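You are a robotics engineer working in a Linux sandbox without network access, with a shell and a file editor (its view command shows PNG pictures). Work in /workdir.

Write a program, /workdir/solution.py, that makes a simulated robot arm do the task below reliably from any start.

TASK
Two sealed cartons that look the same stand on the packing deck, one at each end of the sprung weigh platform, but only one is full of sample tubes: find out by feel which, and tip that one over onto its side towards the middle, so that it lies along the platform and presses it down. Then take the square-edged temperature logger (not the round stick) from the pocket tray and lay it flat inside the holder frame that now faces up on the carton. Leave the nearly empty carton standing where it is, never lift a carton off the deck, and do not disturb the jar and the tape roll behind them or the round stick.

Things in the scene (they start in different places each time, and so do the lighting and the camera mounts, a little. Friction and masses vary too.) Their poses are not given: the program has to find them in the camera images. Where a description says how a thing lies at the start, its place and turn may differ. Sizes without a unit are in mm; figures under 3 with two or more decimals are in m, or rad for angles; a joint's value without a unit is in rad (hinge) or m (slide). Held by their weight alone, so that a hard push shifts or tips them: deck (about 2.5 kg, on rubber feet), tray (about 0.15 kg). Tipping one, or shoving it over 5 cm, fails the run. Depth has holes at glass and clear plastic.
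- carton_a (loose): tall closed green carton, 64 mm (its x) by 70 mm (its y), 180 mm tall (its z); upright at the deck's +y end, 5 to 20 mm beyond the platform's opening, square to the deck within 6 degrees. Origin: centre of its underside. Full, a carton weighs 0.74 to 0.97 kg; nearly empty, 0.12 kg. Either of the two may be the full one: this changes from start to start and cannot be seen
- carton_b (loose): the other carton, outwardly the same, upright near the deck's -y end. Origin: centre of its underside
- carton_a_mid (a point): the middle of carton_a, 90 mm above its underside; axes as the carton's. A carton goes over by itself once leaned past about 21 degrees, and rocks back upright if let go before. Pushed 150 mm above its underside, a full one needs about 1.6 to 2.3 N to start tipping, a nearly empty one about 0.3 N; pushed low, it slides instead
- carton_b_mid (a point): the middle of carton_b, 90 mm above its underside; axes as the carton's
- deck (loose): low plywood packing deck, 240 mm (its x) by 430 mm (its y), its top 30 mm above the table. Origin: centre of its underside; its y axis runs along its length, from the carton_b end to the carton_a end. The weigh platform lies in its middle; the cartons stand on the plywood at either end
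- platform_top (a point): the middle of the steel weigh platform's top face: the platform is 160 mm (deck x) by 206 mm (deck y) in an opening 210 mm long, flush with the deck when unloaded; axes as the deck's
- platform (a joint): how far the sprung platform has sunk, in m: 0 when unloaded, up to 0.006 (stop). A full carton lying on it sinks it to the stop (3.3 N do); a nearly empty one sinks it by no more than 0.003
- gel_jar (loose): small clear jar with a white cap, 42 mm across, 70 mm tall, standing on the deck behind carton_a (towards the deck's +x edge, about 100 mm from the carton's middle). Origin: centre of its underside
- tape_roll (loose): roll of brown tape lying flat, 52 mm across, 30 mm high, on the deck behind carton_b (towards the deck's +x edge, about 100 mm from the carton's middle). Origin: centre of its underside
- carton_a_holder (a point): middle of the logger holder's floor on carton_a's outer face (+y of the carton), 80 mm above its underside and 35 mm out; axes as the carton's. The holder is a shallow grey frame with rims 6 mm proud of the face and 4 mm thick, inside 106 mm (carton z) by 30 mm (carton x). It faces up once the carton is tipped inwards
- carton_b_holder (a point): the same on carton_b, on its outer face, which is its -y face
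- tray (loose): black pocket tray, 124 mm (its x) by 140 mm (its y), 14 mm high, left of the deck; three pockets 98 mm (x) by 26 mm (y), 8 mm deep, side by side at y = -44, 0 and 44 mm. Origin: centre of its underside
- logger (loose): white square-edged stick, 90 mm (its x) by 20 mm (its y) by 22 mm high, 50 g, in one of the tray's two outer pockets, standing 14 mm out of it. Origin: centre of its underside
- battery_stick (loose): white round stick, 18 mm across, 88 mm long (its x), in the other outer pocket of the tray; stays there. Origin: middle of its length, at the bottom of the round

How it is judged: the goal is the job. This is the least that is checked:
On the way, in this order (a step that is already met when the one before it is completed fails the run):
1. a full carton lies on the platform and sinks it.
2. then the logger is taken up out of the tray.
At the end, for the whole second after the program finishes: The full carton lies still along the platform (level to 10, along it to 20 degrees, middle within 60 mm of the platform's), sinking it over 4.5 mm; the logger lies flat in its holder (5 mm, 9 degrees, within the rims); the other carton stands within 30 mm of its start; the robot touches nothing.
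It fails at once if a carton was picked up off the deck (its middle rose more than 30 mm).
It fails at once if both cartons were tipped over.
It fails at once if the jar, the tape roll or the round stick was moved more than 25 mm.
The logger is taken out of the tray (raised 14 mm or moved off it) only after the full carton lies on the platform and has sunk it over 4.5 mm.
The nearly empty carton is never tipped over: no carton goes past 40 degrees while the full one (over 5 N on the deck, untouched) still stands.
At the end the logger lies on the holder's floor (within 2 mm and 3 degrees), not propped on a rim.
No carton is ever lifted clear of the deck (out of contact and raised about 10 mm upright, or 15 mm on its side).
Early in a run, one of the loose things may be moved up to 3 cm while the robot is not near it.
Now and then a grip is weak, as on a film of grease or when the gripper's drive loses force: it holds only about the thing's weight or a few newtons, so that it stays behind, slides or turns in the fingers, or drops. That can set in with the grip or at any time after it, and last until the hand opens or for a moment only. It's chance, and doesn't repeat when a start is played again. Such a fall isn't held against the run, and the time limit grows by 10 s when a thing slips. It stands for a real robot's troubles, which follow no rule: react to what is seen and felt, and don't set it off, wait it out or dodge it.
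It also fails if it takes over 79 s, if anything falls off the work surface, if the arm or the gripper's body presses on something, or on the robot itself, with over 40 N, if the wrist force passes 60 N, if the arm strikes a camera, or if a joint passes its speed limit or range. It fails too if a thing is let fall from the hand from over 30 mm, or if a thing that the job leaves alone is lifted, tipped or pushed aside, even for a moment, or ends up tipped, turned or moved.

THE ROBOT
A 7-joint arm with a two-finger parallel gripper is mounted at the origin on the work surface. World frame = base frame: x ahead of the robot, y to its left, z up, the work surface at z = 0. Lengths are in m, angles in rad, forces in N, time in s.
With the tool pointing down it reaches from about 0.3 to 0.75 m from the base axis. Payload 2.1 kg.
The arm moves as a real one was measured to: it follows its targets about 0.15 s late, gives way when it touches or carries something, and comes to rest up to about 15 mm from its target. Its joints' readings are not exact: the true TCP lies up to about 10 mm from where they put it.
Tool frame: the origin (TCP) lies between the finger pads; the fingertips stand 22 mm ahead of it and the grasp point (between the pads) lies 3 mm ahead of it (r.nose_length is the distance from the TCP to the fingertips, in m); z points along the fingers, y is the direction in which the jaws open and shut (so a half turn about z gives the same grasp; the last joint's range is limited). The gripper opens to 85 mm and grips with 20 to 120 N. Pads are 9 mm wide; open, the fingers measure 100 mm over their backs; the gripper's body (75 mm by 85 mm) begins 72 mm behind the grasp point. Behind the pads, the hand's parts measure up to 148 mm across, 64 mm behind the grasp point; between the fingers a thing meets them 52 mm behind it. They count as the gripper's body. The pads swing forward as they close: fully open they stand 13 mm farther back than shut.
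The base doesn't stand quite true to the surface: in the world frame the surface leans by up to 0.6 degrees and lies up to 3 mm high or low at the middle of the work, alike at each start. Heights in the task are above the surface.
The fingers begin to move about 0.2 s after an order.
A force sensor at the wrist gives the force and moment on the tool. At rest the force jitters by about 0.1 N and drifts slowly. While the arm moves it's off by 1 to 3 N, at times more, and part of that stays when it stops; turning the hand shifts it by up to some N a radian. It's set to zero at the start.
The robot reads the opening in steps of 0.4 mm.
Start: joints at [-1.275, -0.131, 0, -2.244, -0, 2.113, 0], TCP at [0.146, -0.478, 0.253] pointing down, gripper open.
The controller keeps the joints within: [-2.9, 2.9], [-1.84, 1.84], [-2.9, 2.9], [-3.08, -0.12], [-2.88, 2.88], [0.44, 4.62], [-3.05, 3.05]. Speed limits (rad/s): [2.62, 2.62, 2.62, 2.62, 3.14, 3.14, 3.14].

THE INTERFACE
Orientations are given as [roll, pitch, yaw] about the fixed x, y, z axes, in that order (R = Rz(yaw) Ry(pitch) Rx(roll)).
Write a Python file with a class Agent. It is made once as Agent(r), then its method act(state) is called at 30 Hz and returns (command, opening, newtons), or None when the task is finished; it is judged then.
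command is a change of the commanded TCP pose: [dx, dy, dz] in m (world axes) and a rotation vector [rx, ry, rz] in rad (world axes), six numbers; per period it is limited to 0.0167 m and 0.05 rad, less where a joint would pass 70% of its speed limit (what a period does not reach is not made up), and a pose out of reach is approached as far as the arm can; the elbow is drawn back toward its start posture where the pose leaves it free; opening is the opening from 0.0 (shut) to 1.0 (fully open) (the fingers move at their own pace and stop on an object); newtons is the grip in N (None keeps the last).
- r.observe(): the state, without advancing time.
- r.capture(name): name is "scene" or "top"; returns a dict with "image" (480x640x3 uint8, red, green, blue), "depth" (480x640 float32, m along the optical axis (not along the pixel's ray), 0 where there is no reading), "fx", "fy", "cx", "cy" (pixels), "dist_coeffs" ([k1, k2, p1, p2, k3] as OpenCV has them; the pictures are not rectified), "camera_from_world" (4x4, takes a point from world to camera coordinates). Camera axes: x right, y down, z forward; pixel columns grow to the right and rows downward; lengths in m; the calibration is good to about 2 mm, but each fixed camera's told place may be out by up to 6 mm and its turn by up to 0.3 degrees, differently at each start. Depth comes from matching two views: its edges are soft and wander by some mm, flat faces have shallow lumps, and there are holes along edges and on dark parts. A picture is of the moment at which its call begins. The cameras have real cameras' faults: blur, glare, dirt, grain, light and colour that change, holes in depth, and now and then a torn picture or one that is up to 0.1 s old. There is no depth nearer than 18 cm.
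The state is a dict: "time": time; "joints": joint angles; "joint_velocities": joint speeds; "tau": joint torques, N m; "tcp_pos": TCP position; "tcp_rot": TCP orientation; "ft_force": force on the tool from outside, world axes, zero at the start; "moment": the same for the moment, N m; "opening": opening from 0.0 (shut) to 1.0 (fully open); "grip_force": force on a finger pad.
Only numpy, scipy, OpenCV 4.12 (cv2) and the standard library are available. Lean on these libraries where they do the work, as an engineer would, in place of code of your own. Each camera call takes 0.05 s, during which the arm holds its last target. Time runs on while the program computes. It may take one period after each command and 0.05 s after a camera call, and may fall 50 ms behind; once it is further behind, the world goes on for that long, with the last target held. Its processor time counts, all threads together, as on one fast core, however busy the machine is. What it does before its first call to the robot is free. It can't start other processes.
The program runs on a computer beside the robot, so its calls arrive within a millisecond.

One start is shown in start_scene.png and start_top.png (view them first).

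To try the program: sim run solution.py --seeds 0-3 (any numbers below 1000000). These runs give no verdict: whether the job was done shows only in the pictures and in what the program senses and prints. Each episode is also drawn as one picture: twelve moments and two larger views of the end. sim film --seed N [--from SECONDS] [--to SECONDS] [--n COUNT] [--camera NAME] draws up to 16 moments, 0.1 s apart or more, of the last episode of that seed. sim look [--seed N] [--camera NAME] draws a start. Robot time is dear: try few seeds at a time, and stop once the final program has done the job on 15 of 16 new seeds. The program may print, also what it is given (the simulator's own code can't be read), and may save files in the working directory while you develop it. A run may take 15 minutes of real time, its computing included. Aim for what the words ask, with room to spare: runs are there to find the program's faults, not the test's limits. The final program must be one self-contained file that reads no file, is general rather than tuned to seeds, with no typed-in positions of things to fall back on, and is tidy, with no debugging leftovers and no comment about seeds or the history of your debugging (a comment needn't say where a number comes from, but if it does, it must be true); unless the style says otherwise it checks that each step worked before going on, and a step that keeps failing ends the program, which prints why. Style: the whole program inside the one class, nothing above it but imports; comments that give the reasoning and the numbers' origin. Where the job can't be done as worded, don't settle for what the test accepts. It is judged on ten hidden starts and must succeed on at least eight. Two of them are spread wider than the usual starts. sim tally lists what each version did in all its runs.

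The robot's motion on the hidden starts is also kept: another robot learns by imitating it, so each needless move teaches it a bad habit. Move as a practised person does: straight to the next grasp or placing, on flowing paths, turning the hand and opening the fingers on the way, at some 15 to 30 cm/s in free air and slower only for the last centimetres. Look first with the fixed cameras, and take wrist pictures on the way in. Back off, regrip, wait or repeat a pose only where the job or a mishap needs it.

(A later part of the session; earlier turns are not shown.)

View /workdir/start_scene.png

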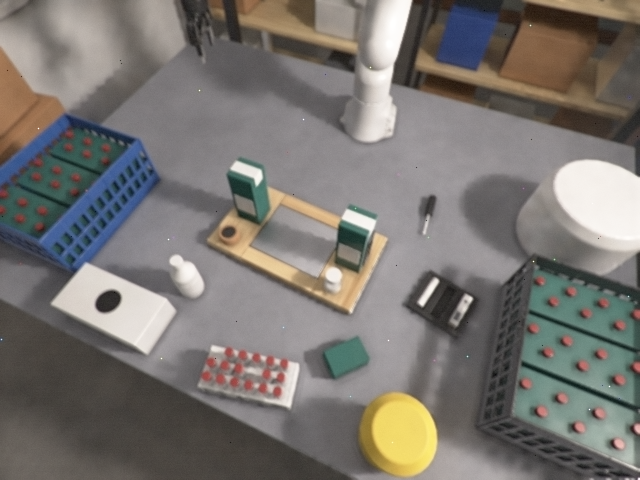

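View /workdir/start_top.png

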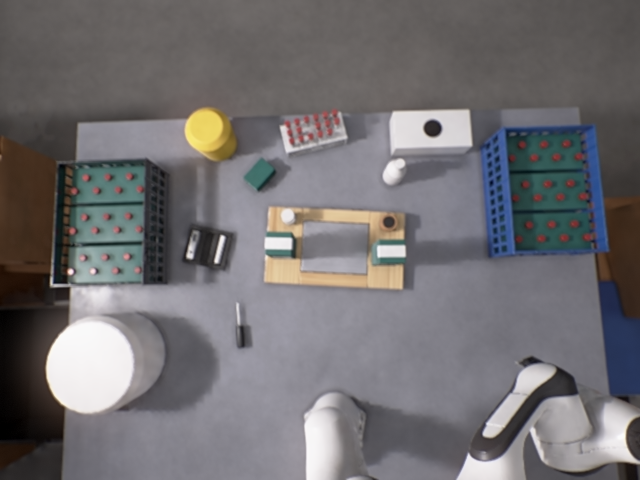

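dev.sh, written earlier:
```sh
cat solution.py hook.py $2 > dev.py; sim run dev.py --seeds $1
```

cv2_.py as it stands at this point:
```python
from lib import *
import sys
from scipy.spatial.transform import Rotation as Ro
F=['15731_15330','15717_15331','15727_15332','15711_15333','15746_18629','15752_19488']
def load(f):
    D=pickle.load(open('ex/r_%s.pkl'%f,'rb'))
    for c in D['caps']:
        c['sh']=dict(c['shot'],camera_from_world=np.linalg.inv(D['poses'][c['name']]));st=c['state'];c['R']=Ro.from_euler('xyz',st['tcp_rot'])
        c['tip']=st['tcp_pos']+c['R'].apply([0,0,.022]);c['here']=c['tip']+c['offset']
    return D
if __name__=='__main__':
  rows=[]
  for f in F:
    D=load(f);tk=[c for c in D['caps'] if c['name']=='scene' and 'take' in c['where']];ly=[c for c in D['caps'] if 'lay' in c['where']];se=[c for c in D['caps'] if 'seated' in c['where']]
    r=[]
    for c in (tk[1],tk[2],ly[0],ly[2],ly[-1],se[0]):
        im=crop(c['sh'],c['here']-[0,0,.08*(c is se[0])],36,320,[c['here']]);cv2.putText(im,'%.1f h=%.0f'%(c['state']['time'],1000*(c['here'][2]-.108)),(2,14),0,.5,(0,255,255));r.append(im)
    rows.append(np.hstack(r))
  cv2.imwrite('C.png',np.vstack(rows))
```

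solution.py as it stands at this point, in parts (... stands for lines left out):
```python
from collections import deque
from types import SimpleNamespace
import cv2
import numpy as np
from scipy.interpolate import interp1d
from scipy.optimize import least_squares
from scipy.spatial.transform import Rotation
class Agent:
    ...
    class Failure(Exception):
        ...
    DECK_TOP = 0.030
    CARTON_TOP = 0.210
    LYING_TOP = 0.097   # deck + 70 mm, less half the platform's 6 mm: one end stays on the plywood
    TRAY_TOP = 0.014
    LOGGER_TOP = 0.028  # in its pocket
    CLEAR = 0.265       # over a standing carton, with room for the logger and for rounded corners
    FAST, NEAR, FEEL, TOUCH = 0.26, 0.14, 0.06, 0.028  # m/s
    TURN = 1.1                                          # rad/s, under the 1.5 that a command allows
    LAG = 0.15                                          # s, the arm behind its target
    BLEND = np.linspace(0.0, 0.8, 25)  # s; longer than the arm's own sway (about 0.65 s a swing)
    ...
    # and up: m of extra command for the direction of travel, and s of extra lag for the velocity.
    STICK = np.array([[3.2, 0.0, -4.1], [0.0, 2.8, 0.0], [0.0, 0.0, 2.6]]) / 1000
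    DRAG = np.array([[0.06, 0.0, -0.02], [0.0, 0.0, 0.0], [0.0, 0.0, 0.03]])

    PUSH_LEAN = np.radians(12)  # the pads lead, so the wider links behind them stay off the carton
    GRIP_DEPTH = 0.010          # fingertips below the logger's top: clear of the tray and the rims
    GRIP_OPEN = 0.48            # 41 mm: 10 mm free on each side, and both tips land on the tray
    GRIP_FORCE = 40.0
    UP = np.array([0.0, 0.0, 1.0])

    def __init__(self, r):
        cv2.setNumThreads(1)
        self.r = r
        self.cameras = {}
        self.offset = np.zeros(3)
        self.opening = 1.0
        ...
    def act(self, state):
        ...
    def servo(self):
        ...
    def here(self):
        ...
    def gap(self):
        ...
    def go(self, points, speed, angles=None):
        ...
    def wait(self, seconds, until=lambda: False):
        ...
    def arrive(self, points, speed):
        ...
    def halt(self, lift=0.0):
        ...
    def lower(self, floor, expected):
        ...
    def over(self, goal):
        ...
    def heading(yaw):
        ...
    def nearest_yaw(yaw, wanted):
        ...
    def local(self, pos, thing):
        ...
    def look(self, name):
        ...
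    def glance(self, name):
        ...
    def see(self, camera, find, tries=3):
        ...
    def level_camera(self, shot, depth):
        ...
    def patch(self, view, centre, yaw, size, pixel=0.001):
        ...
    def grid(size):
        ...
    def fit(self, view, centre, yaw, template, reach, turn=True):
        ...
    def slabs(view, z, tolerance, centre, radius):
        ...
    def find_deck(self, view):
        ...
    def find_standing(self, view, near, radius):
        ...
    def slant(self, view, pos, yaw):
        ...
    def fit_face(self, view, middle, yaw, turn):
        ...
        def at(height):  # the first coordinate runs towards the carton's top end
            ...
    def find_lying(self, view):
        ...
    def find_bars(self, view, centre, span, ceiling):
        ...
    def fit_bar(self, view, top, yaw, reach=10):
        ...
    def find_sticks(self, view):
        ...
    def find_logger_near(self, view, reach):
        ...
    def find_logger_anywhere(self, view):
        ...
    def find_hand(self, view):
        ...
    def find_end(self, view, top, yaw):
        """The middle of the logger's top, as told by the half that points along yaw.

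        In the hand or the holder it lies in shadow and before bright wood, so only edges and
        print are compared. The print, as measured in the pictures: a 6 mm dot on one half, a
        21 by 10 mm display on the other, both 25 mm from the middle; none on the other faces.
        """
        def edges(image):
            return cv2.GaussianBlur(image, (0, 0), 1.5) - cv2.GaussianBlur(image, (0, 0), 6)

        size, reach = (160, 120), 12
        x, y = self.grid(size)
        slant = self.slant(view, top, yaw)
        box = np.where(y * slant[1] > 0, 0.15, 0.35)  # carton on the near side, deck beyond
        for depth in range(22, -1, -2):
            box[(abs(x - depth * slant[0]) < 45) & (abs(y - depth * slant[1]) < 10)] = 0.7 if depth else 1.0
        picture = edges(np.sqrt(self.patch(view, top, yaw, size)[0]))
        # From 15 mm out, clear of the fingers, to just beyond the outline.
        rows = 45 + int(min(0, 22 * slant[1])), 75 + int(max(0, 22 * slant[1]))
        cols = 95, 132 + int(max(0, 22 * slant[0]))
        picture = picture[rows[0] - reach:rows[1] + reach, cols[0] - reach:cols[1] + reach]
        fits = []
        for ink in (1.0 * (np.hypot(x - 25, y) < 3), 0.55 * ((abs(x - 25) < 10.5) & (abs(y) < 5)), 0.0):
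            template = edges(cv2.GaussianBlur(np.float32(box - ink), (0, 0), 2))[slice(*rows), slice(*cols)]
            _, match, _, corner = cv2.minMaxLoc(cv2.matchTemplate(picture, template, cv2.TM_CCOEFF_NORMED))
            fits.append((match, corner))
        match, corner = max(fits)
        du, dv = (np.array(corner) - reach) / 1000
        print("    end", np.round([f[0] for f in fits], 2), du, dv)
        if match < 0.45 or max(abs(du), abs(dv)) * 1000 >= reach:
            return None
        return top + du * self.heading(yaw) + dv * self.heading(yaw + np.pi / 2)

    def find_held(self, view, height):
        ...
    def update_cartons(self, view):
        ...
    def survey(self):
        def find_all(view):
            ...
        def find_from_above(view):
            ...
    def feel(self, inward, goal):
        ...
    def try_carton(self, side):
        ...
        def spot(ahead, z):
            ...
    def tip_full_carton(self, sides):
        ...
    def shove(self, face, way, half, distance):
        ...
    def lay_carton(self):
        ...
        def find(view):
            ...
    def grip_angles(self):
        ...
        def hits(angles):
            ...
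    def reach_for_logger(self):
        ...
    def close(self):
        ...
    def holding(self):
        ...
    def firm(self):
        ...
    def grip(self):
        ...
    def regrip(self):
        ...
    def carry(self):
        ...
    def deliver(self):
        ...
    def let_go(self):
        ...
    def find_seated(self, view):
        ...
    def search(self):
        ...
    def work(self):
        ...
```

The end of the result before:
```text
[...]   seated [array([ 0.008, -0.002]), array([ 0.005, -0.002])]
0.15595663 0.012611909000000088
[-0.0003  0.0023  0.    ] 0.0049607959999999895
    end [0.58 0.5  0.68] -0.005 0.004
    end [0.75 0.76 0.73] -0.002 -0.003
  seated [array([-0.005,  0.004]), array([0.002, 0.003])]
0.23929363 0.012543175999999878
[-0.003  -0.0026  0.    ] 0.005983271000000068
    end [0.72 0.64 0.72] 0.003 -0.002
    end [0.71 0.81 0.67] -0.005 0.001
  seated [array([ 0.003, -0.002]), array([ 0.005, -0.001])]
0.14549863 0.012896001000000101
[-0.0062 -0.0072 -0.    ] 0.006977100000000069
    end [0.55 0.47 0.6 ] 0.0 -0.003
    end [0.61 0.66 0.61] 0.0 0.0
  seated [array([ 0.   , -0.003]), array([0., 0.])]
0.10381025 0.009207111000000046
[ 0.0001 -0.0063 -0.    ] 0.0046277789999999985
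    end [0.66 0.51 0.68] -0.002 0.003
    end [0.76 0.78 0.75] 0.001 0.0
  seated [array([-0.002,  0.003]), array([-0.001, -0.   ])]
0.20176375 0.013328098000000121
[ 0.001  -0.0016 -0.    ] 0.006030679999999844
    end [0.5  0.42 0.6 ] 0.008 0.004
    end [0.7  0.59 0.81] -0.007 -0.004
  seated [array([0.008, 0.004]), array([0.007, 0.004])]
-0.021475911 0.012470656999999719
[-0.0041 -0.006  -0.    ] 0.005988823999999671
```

```bash
cd /workdir; python3 - <<'E'
s=open('solution.py').read()
a="        for ink in (1.0 * (np.hypot(x - 25, y) < 3), 0.55 * ((abs(x - 25) < 10.5) & (abs(y) < 5)), 0.0):\n"
assert a in s
s=s.replace(a,"""        dot, display = np.hypot(x - 25, y) < 3, (abs(x - 25) < 10.5) & (abs(y) < 5)
        for ink in (1.0 * dot, 0.55 * display) if self.logger.mark > self.PRINT_UP else (0.0,):
""").replace("    GRIP_FORCE = 40.0\n","    GRIP_FORCE = 40.0\n    PRINT_UP = 0.05             # a mark (see fit_bar) above this is the logger's display\n")
open('solution.py','w').write(s)
E
cat > truth.py <<'E'

_B2=Agent
class Agent(_B2):
    def find_lying(s,v):
        f=_B2.find_lying(s,v);s._face=f or getattr(s,'_face',None);return f
    def work(s):
        try: yield from _B2.work(s)
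        except s.Failure as e: print('Stopped:',e);return
        print('T end',s.state['time'])
        yield from s.arrive([s.lead[:3]+[0,0,.08],[.25,.1,.4]],.3)
        f=s._face;H=SimpleNamespace(pos=f.pos+s.side*.01*s.heading(f.yaw),yaw=f.yaw)
        v=s.look('scene');b=s.fit_bar(v,H.pos+[0,0,.022],H.yaw,20)
        st=s.fit_bar(v,s.stick.pos,s.stick.yaw,20)
        print('T stick',(st.pos-s.stick.pos)[:2]*1000,'carton',[(s.find_standing(v,c,.06)-c)[:2]*1000 for c in s.cartons.values()])
        yield from s.arrive([[.25,.3,.4]],.3)
        b=s.fit_bar(s.look('top'),H.pos+[0,0,.022],H.yaw,20)
        print('T top',s.local(b.pos,H)*1000,round(np.degrees(b.yaw-H.yaw),1),round(b.match,2),round(b.mark,2))
E
sh dev.sh 6-9 truth.py
```

```text
seed 6: ran (24.96 s, 0.07 s of it while the program computed)
  peaks (forces smoothed over 0.04 s; joint_speed as a share of its limit): {'wrist_N': 8.86, 'joint_speed': 0.37}
  printed:
      pushes [0.1802 0.2248 0.4526 0.3642 0.2611] 0.1832179137432962
    Carton b takes 0.3 N: not full -0.011226225353253535
      hand [ 0.0028  0.0097 -0.    ]
      pushes [2.4029 1.1089 2.8256 2.5269 2.1333] 1.8316677785916151
    Carton a takes 2.4 N: full 0.006210189423899833
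      hand [-0.0054 -0.0035  0.    ]
      hand [ 0.001  -0.0046 -0.    ] logger (array([-0.0007,  0.0001,  0.    ]), 0.9097058786577172) [180.       0.       1.8234]
      holder 0.9821632753492442 0.018650112894928465 0.023074919457083107 -1.0667048570714792
      scene 0.9181146025657654 [0.     0.0051 0.    ]
      touch [-0.0001 -0.002  -0.0143]
      grip 0.017691744730679155 30.43351024389267 [ 0.0005 -0.0021 -0.0063]
        end [0.69 0.57] 0.001 0.0
      down [0.0776 0.7009 0.6968]
        end [0.46 0.45] 0.0 0.0
        end [0.67 0.7 ] -0.001 0.001
      seated [array([0., 0.]), array([ 0.001, -0.001])]
    Done: the logger lies in the holder of the full carton 0.11714345
    T end 19.3417
    T stick [0.094  0.1746] carton [array([-2.4082, -4.4446])]
    T top [1.6477 1.7853] 0.5 0.93 0.2
    ex/r_16033_26976.pkl
seed 7: ran (24.23 s, 0.08 s of it while the program computed)
  peaks (forces smoothed over 0.04 s; joint_speed as a share of its limit): {'wrist_N': 6.62, 'joint_speed': 0.36}
  printed:
      pushes [0.1652 0.1846 0.2117 0.1994 0.1986] 0.2847986200982868
    Carton b takes 0.2 N: not full -0.005184517951138907
      hand [-0.0063  0.007   0.    ]
      pushes [2.3563 2.2866 2.0561 2.0949 2.2481] 2.0353456819767164
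    Carton a takes 2.2 N: full 0.0017394955263805557
      hand [-0.0019 -0.0005  0.    ]
      hand [ 0.0009 -0.0019 -0.    ] logger (array([-0.0005, -0.0001,  0.    ]), 0.9373902579852271) [180.       0.       4.2435]
      holder 0.903392540334159 0.02279620208260245 0.007360303776731487 3.3916232427731363
      scene 0.9298921823501587 [-0.0018  0.0022  0.    ]
      touch [-0.0014 -0.0007 -0.0143]
      grip 0.017691744730679155 30.175345045106326 [-0.0015 -0.0001 -0.0061]
        end [0.68 0.53] -0.001 0.002
      down [-0.1433  1.1377  1.1356]
        end [0.63 0.47] 0.0 0.003
        end [0.65 0.69] -0.002 -0.001
      seated [array([-0.   ,  0.003]), array([0.002, 0.001])]
    Done: the logger lies in the holder of the full carton 0.17596167
    T end 18.8167
    T stick [-0.0191  0.373 ] carton [array([-0.2341,  0.4392])]
    T top [2.5624 1.7905] 1.0 0.94 0.27
    ex/r_16032_26977.pkl
seed 8: stopped at 37.45 s: the program stopped with an error, or used up its computing time (37.45 s)
  peaks (forces smoothed over 0.04 s; joint_speed as a share of its limit): {'wrist_N': 9.63, 'joint_speed': 0.55}
  printed:
    Traceback (most recent call last):
      File "/workdir/dev.py", line 836, in act
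        _pk.dump(dict(log=s._log,caps=s._caps,poses={k:v.pose for k,v in s.cameras.items()},attrs={k:getattr(s,k,None) for k in('deck','cartons','logger','stick','holder','side')}),open(n,'wb'));print(n)
        ~~~~~~~~^^^^^^^^^^^^^^^^^^^^^^^^^^^^^^^^^^^^^^^^^^^^^^^^^^^^^^^^^^^^^^^^^^^^^^^^^^^^^^^^^^^^^^^^^^^^^^^^^^^^^^^^^^^^^^^^^^^^^^^^^^^^^^^^^^^^^^^^^^^^^^^^^^^^^^^^^^^^^^^^^^^^^^^^^^^^^^^^^^
    OSError: [Errno 27] File too large
      pushes [1.5881 1.5174 1.1407 1.5448 1.9106] 1.8563633888990023
    Carton b takes 1.5 N: full -0.005514199883473431
      hand [-0.0015  0.003   0.    ]
      hand [-0.0036 -0.0007  0.    ] logger (array([0.0008, 0.0001, 0.    ]), 0.7885667244769015) [180.       0.      -4.4804]
      holder 0.9467169283627785 -0.019151583076824817 0.013168998254778517 -2.0486654080268853
      scene 0.8848826289176941 [-0.0017 -0.0022  0.    ]
      touch [-0.0009 -0.0004 -0.0142]
      grip 0.017691744730679155 30.275586930786176 [-0.002  -0.0001 -0.0061]
        end [0.71 0.65] 0.0 -0.002
      down [0.7248 0.6355 0.6993]
        end [0.65 0.53] -0.001 -0.004
        end [0.51 0.56] 0.005 -0.012
      seated [array([-0.001, -0.004]), None]
        end [0.65 0.53] -0.001 -0.004
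        end [0.52 0.56] 0.005 -0.012
      seated [array([-0.001, -0.004]), None]
        end [0.64 0.53] -0.001 -0.004
        end [0.51 0.56] 0.005 -0.012
      seated [array([-0.001, -0.004]), None]
      found scene namespace(pos=array([ 0.4663, -0.0358,  0.1196]), yaw=1.6723052696482716, match=0.6435114720047108, mark=0.08241302, score=1.7483861)
      hand [ 0.0004 -0.0026  0.    ] logger None [180.      0.    -84.184]
      grip 0.018084894613583136 34.32756318386964 [ 0.0001  0.     -0.0101]
        end [0.7  0.63] 0.003 -0.001
      down [-2.4768  0.3195  0.7471]
        end [0.52 0.46] -0.002 0.004
        end [0.47 0.51] 0.004 -0.012
      seated [array([-0.002,  0.004]), None]
        end [0.52 0.45] -0.002 0.004
        end [0.46 0.51] 0.004 -0.012
      seated [array([-0.002,  0.004]), None]
        end [0.5  0.45] -0.002 0.004
        end [0.47 0.51] 0.004 -0.012
      seated [array([-0.002,  0.004]), None]
      found scene namespace(pos=array([ 0.4602, -0.0369,  0.1183]), yaw=1.799690725763279, match=0.6161700103781249, mark=0.08287603, score=1.8699425)
      hand [ 0.0003 -0.0017 -0.    ] logger None [180.       0.     -76.8853]
      grip 0.018084894613583136 39.29246434941888 [ 0.0006 -0.     -0.01  ]
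        end [0.64 0.59] 0.004 -0.003
      down [-2.1277  0.8113  5.2396]
        end [0.59 0.55] -0.002 -0.012
        end [0.57 0.49] -0.002 -0.007
        end [0.46 0.43] 0.005 -0.012
      seated [array([-0.002, -0.007]), None]
        end [0.58 0.49] -0.002 -0.007
        end [0.46 0.43] 0.005 -0.012
      seated [array([-0.002, -0.007]), None]
        end [0.58 0.49] -0.002 -0.007
        end [0.46 0.43] 0.005 -0.012
      seated [array([-0.002, -0.007]), None]
      found top namespace(pos=array([ 0.7257, -0.2085,  0.1379]), yaw=2.257881519265502, match=0.6591490385823368, mark=0.005558431, score=2.5643678)
      hand [ 0.0002 -0.003  -0.    ] logger None [180.       0.     -50.6329]
      grip 0.0 0.0 [ 0.0026 -0.0003 -0.0106]
    Stopped: the logger would not go into the holder
seed 9: ran (24.82 s, 0.07 s of it while the program computed)
  peaks (forces smoothed over 0.04 s; joint_speed as a share of its limit): {'wrist_N': 7.51, 'joint_speed': 0.4}
  printed:
      pushes [0.2666 0.2016 0.2959 0.3234 0.2463] 0.17992123056870304
    Carton b takes 0.3 N: not full -0.010798078502951605
      hand [ 0.0005  0.008  -0.    ]
      pushes [2.6246 2.1146 1.8879 2.3559 2.4113] 1.9500472993020384
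    Carton a takes 2.4 N: full 0.005719927683860318
      hand [-0.004   0.0008 -0.    ]
      hand [ 0.0005 -0.0019 -0.    ] logger (array([-0.0001, -0.    ,  0.    ]), 0.9450534561024757) [180.       0.      16.9838]
      holder 0.9593704795273268 0.0294169628514586 -0.0006412144312244957 4.482776174779098
      scene 0.9647053480148315 [-0.001  -0.0002  0.    ]
      touch [-0.0008 -0.0019 -0.0146]
      grip 0.017691744730679155 30.330144769300205 [-0.0002 -0.0024 -0.0062]
        end [0.74 0.67] 0.0 -0.003
      down [-1.7795  0.8434  1.1725]
        end [0.72 0.59] 0.0 0.004
        end [0.77 0.83] -0.002 -0.002
      seated [array([0.   , 0.004]), array([0.002, 0.002])]
    Done: the logger lies in the holder of the full carton 0.1636802
    T end 19.0417
    T stick [-0.0103  0.0942] carton [array([ 1.2211, -0.3422])]
    T top [2.033  2.2215] 2.0 0.92 0.08
    ex/r_16033_26978.pkl
seed 6 drawn, picture: /workdir/pics/film_24_6.png
seed 7 drawn, picture: /workdir/pics/film_24_7.png
seed 8 drawn, picture: /workdir/pics/film_24_8.png
seed 9 drawn, picture: /workdir/pics/film_24_9.png
4 run
```

```bash
cd /workdir; rm -f $(find ex -size +60M) ex/r_150* ex/r_153*; du -sh ex; python3 - <<'E'
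s=open('hook.py').read()
s=s.replace("            n='ex/r_","            s._caps=s._caps[:44]+s._caps[44:][-2:]\n            for k in s._caps: k['shot']=dict(k['shot'],depth=np.uint16(np.clip(k['shot']['depth'],0,6)*1e4))\n            n='ex/r_")
s=s.replace("_pk.dump(","s._caps=s._caps[:28]+s._caps[28:][-2:];_pk.dump(")
open('hook.py','w').write(s)
s=open('cv2_.py').read()
s=s.replace("    for c in D['caps']:\n","    for c in D['caps']:\n        if c['shot']['depth'].dtype==np.uint16: c['shot']['depth']=np.float32(c['shot']['depth']/1e4)\n",1)
open('cv2_.py','w').write(s)
E
cat > stop.py <<'E'

_B3=Agent
class Agent(_B3):
    def search(s):
        s.look('top');s.look('scene')
        raise s.Failure('dev stop')
        yield
E
sh dev.sh 8 stop.py | tail -8
```

View /workdir/pics/film_24_8.png

```text
469M	ex
      seated [array([-0.001, -0.004]), None]
        end [0.64 0.53] -0.001 -0.004
        end [0.51 0.56] 0.005 -0.012
      seated [array([-0.001, -0.004]), None]
    Stopped: dev stop
    ex/r_16086_1363.pkl
seed 8 drawn, picture: /workdir/pics/film_25_8.png
1 run
```

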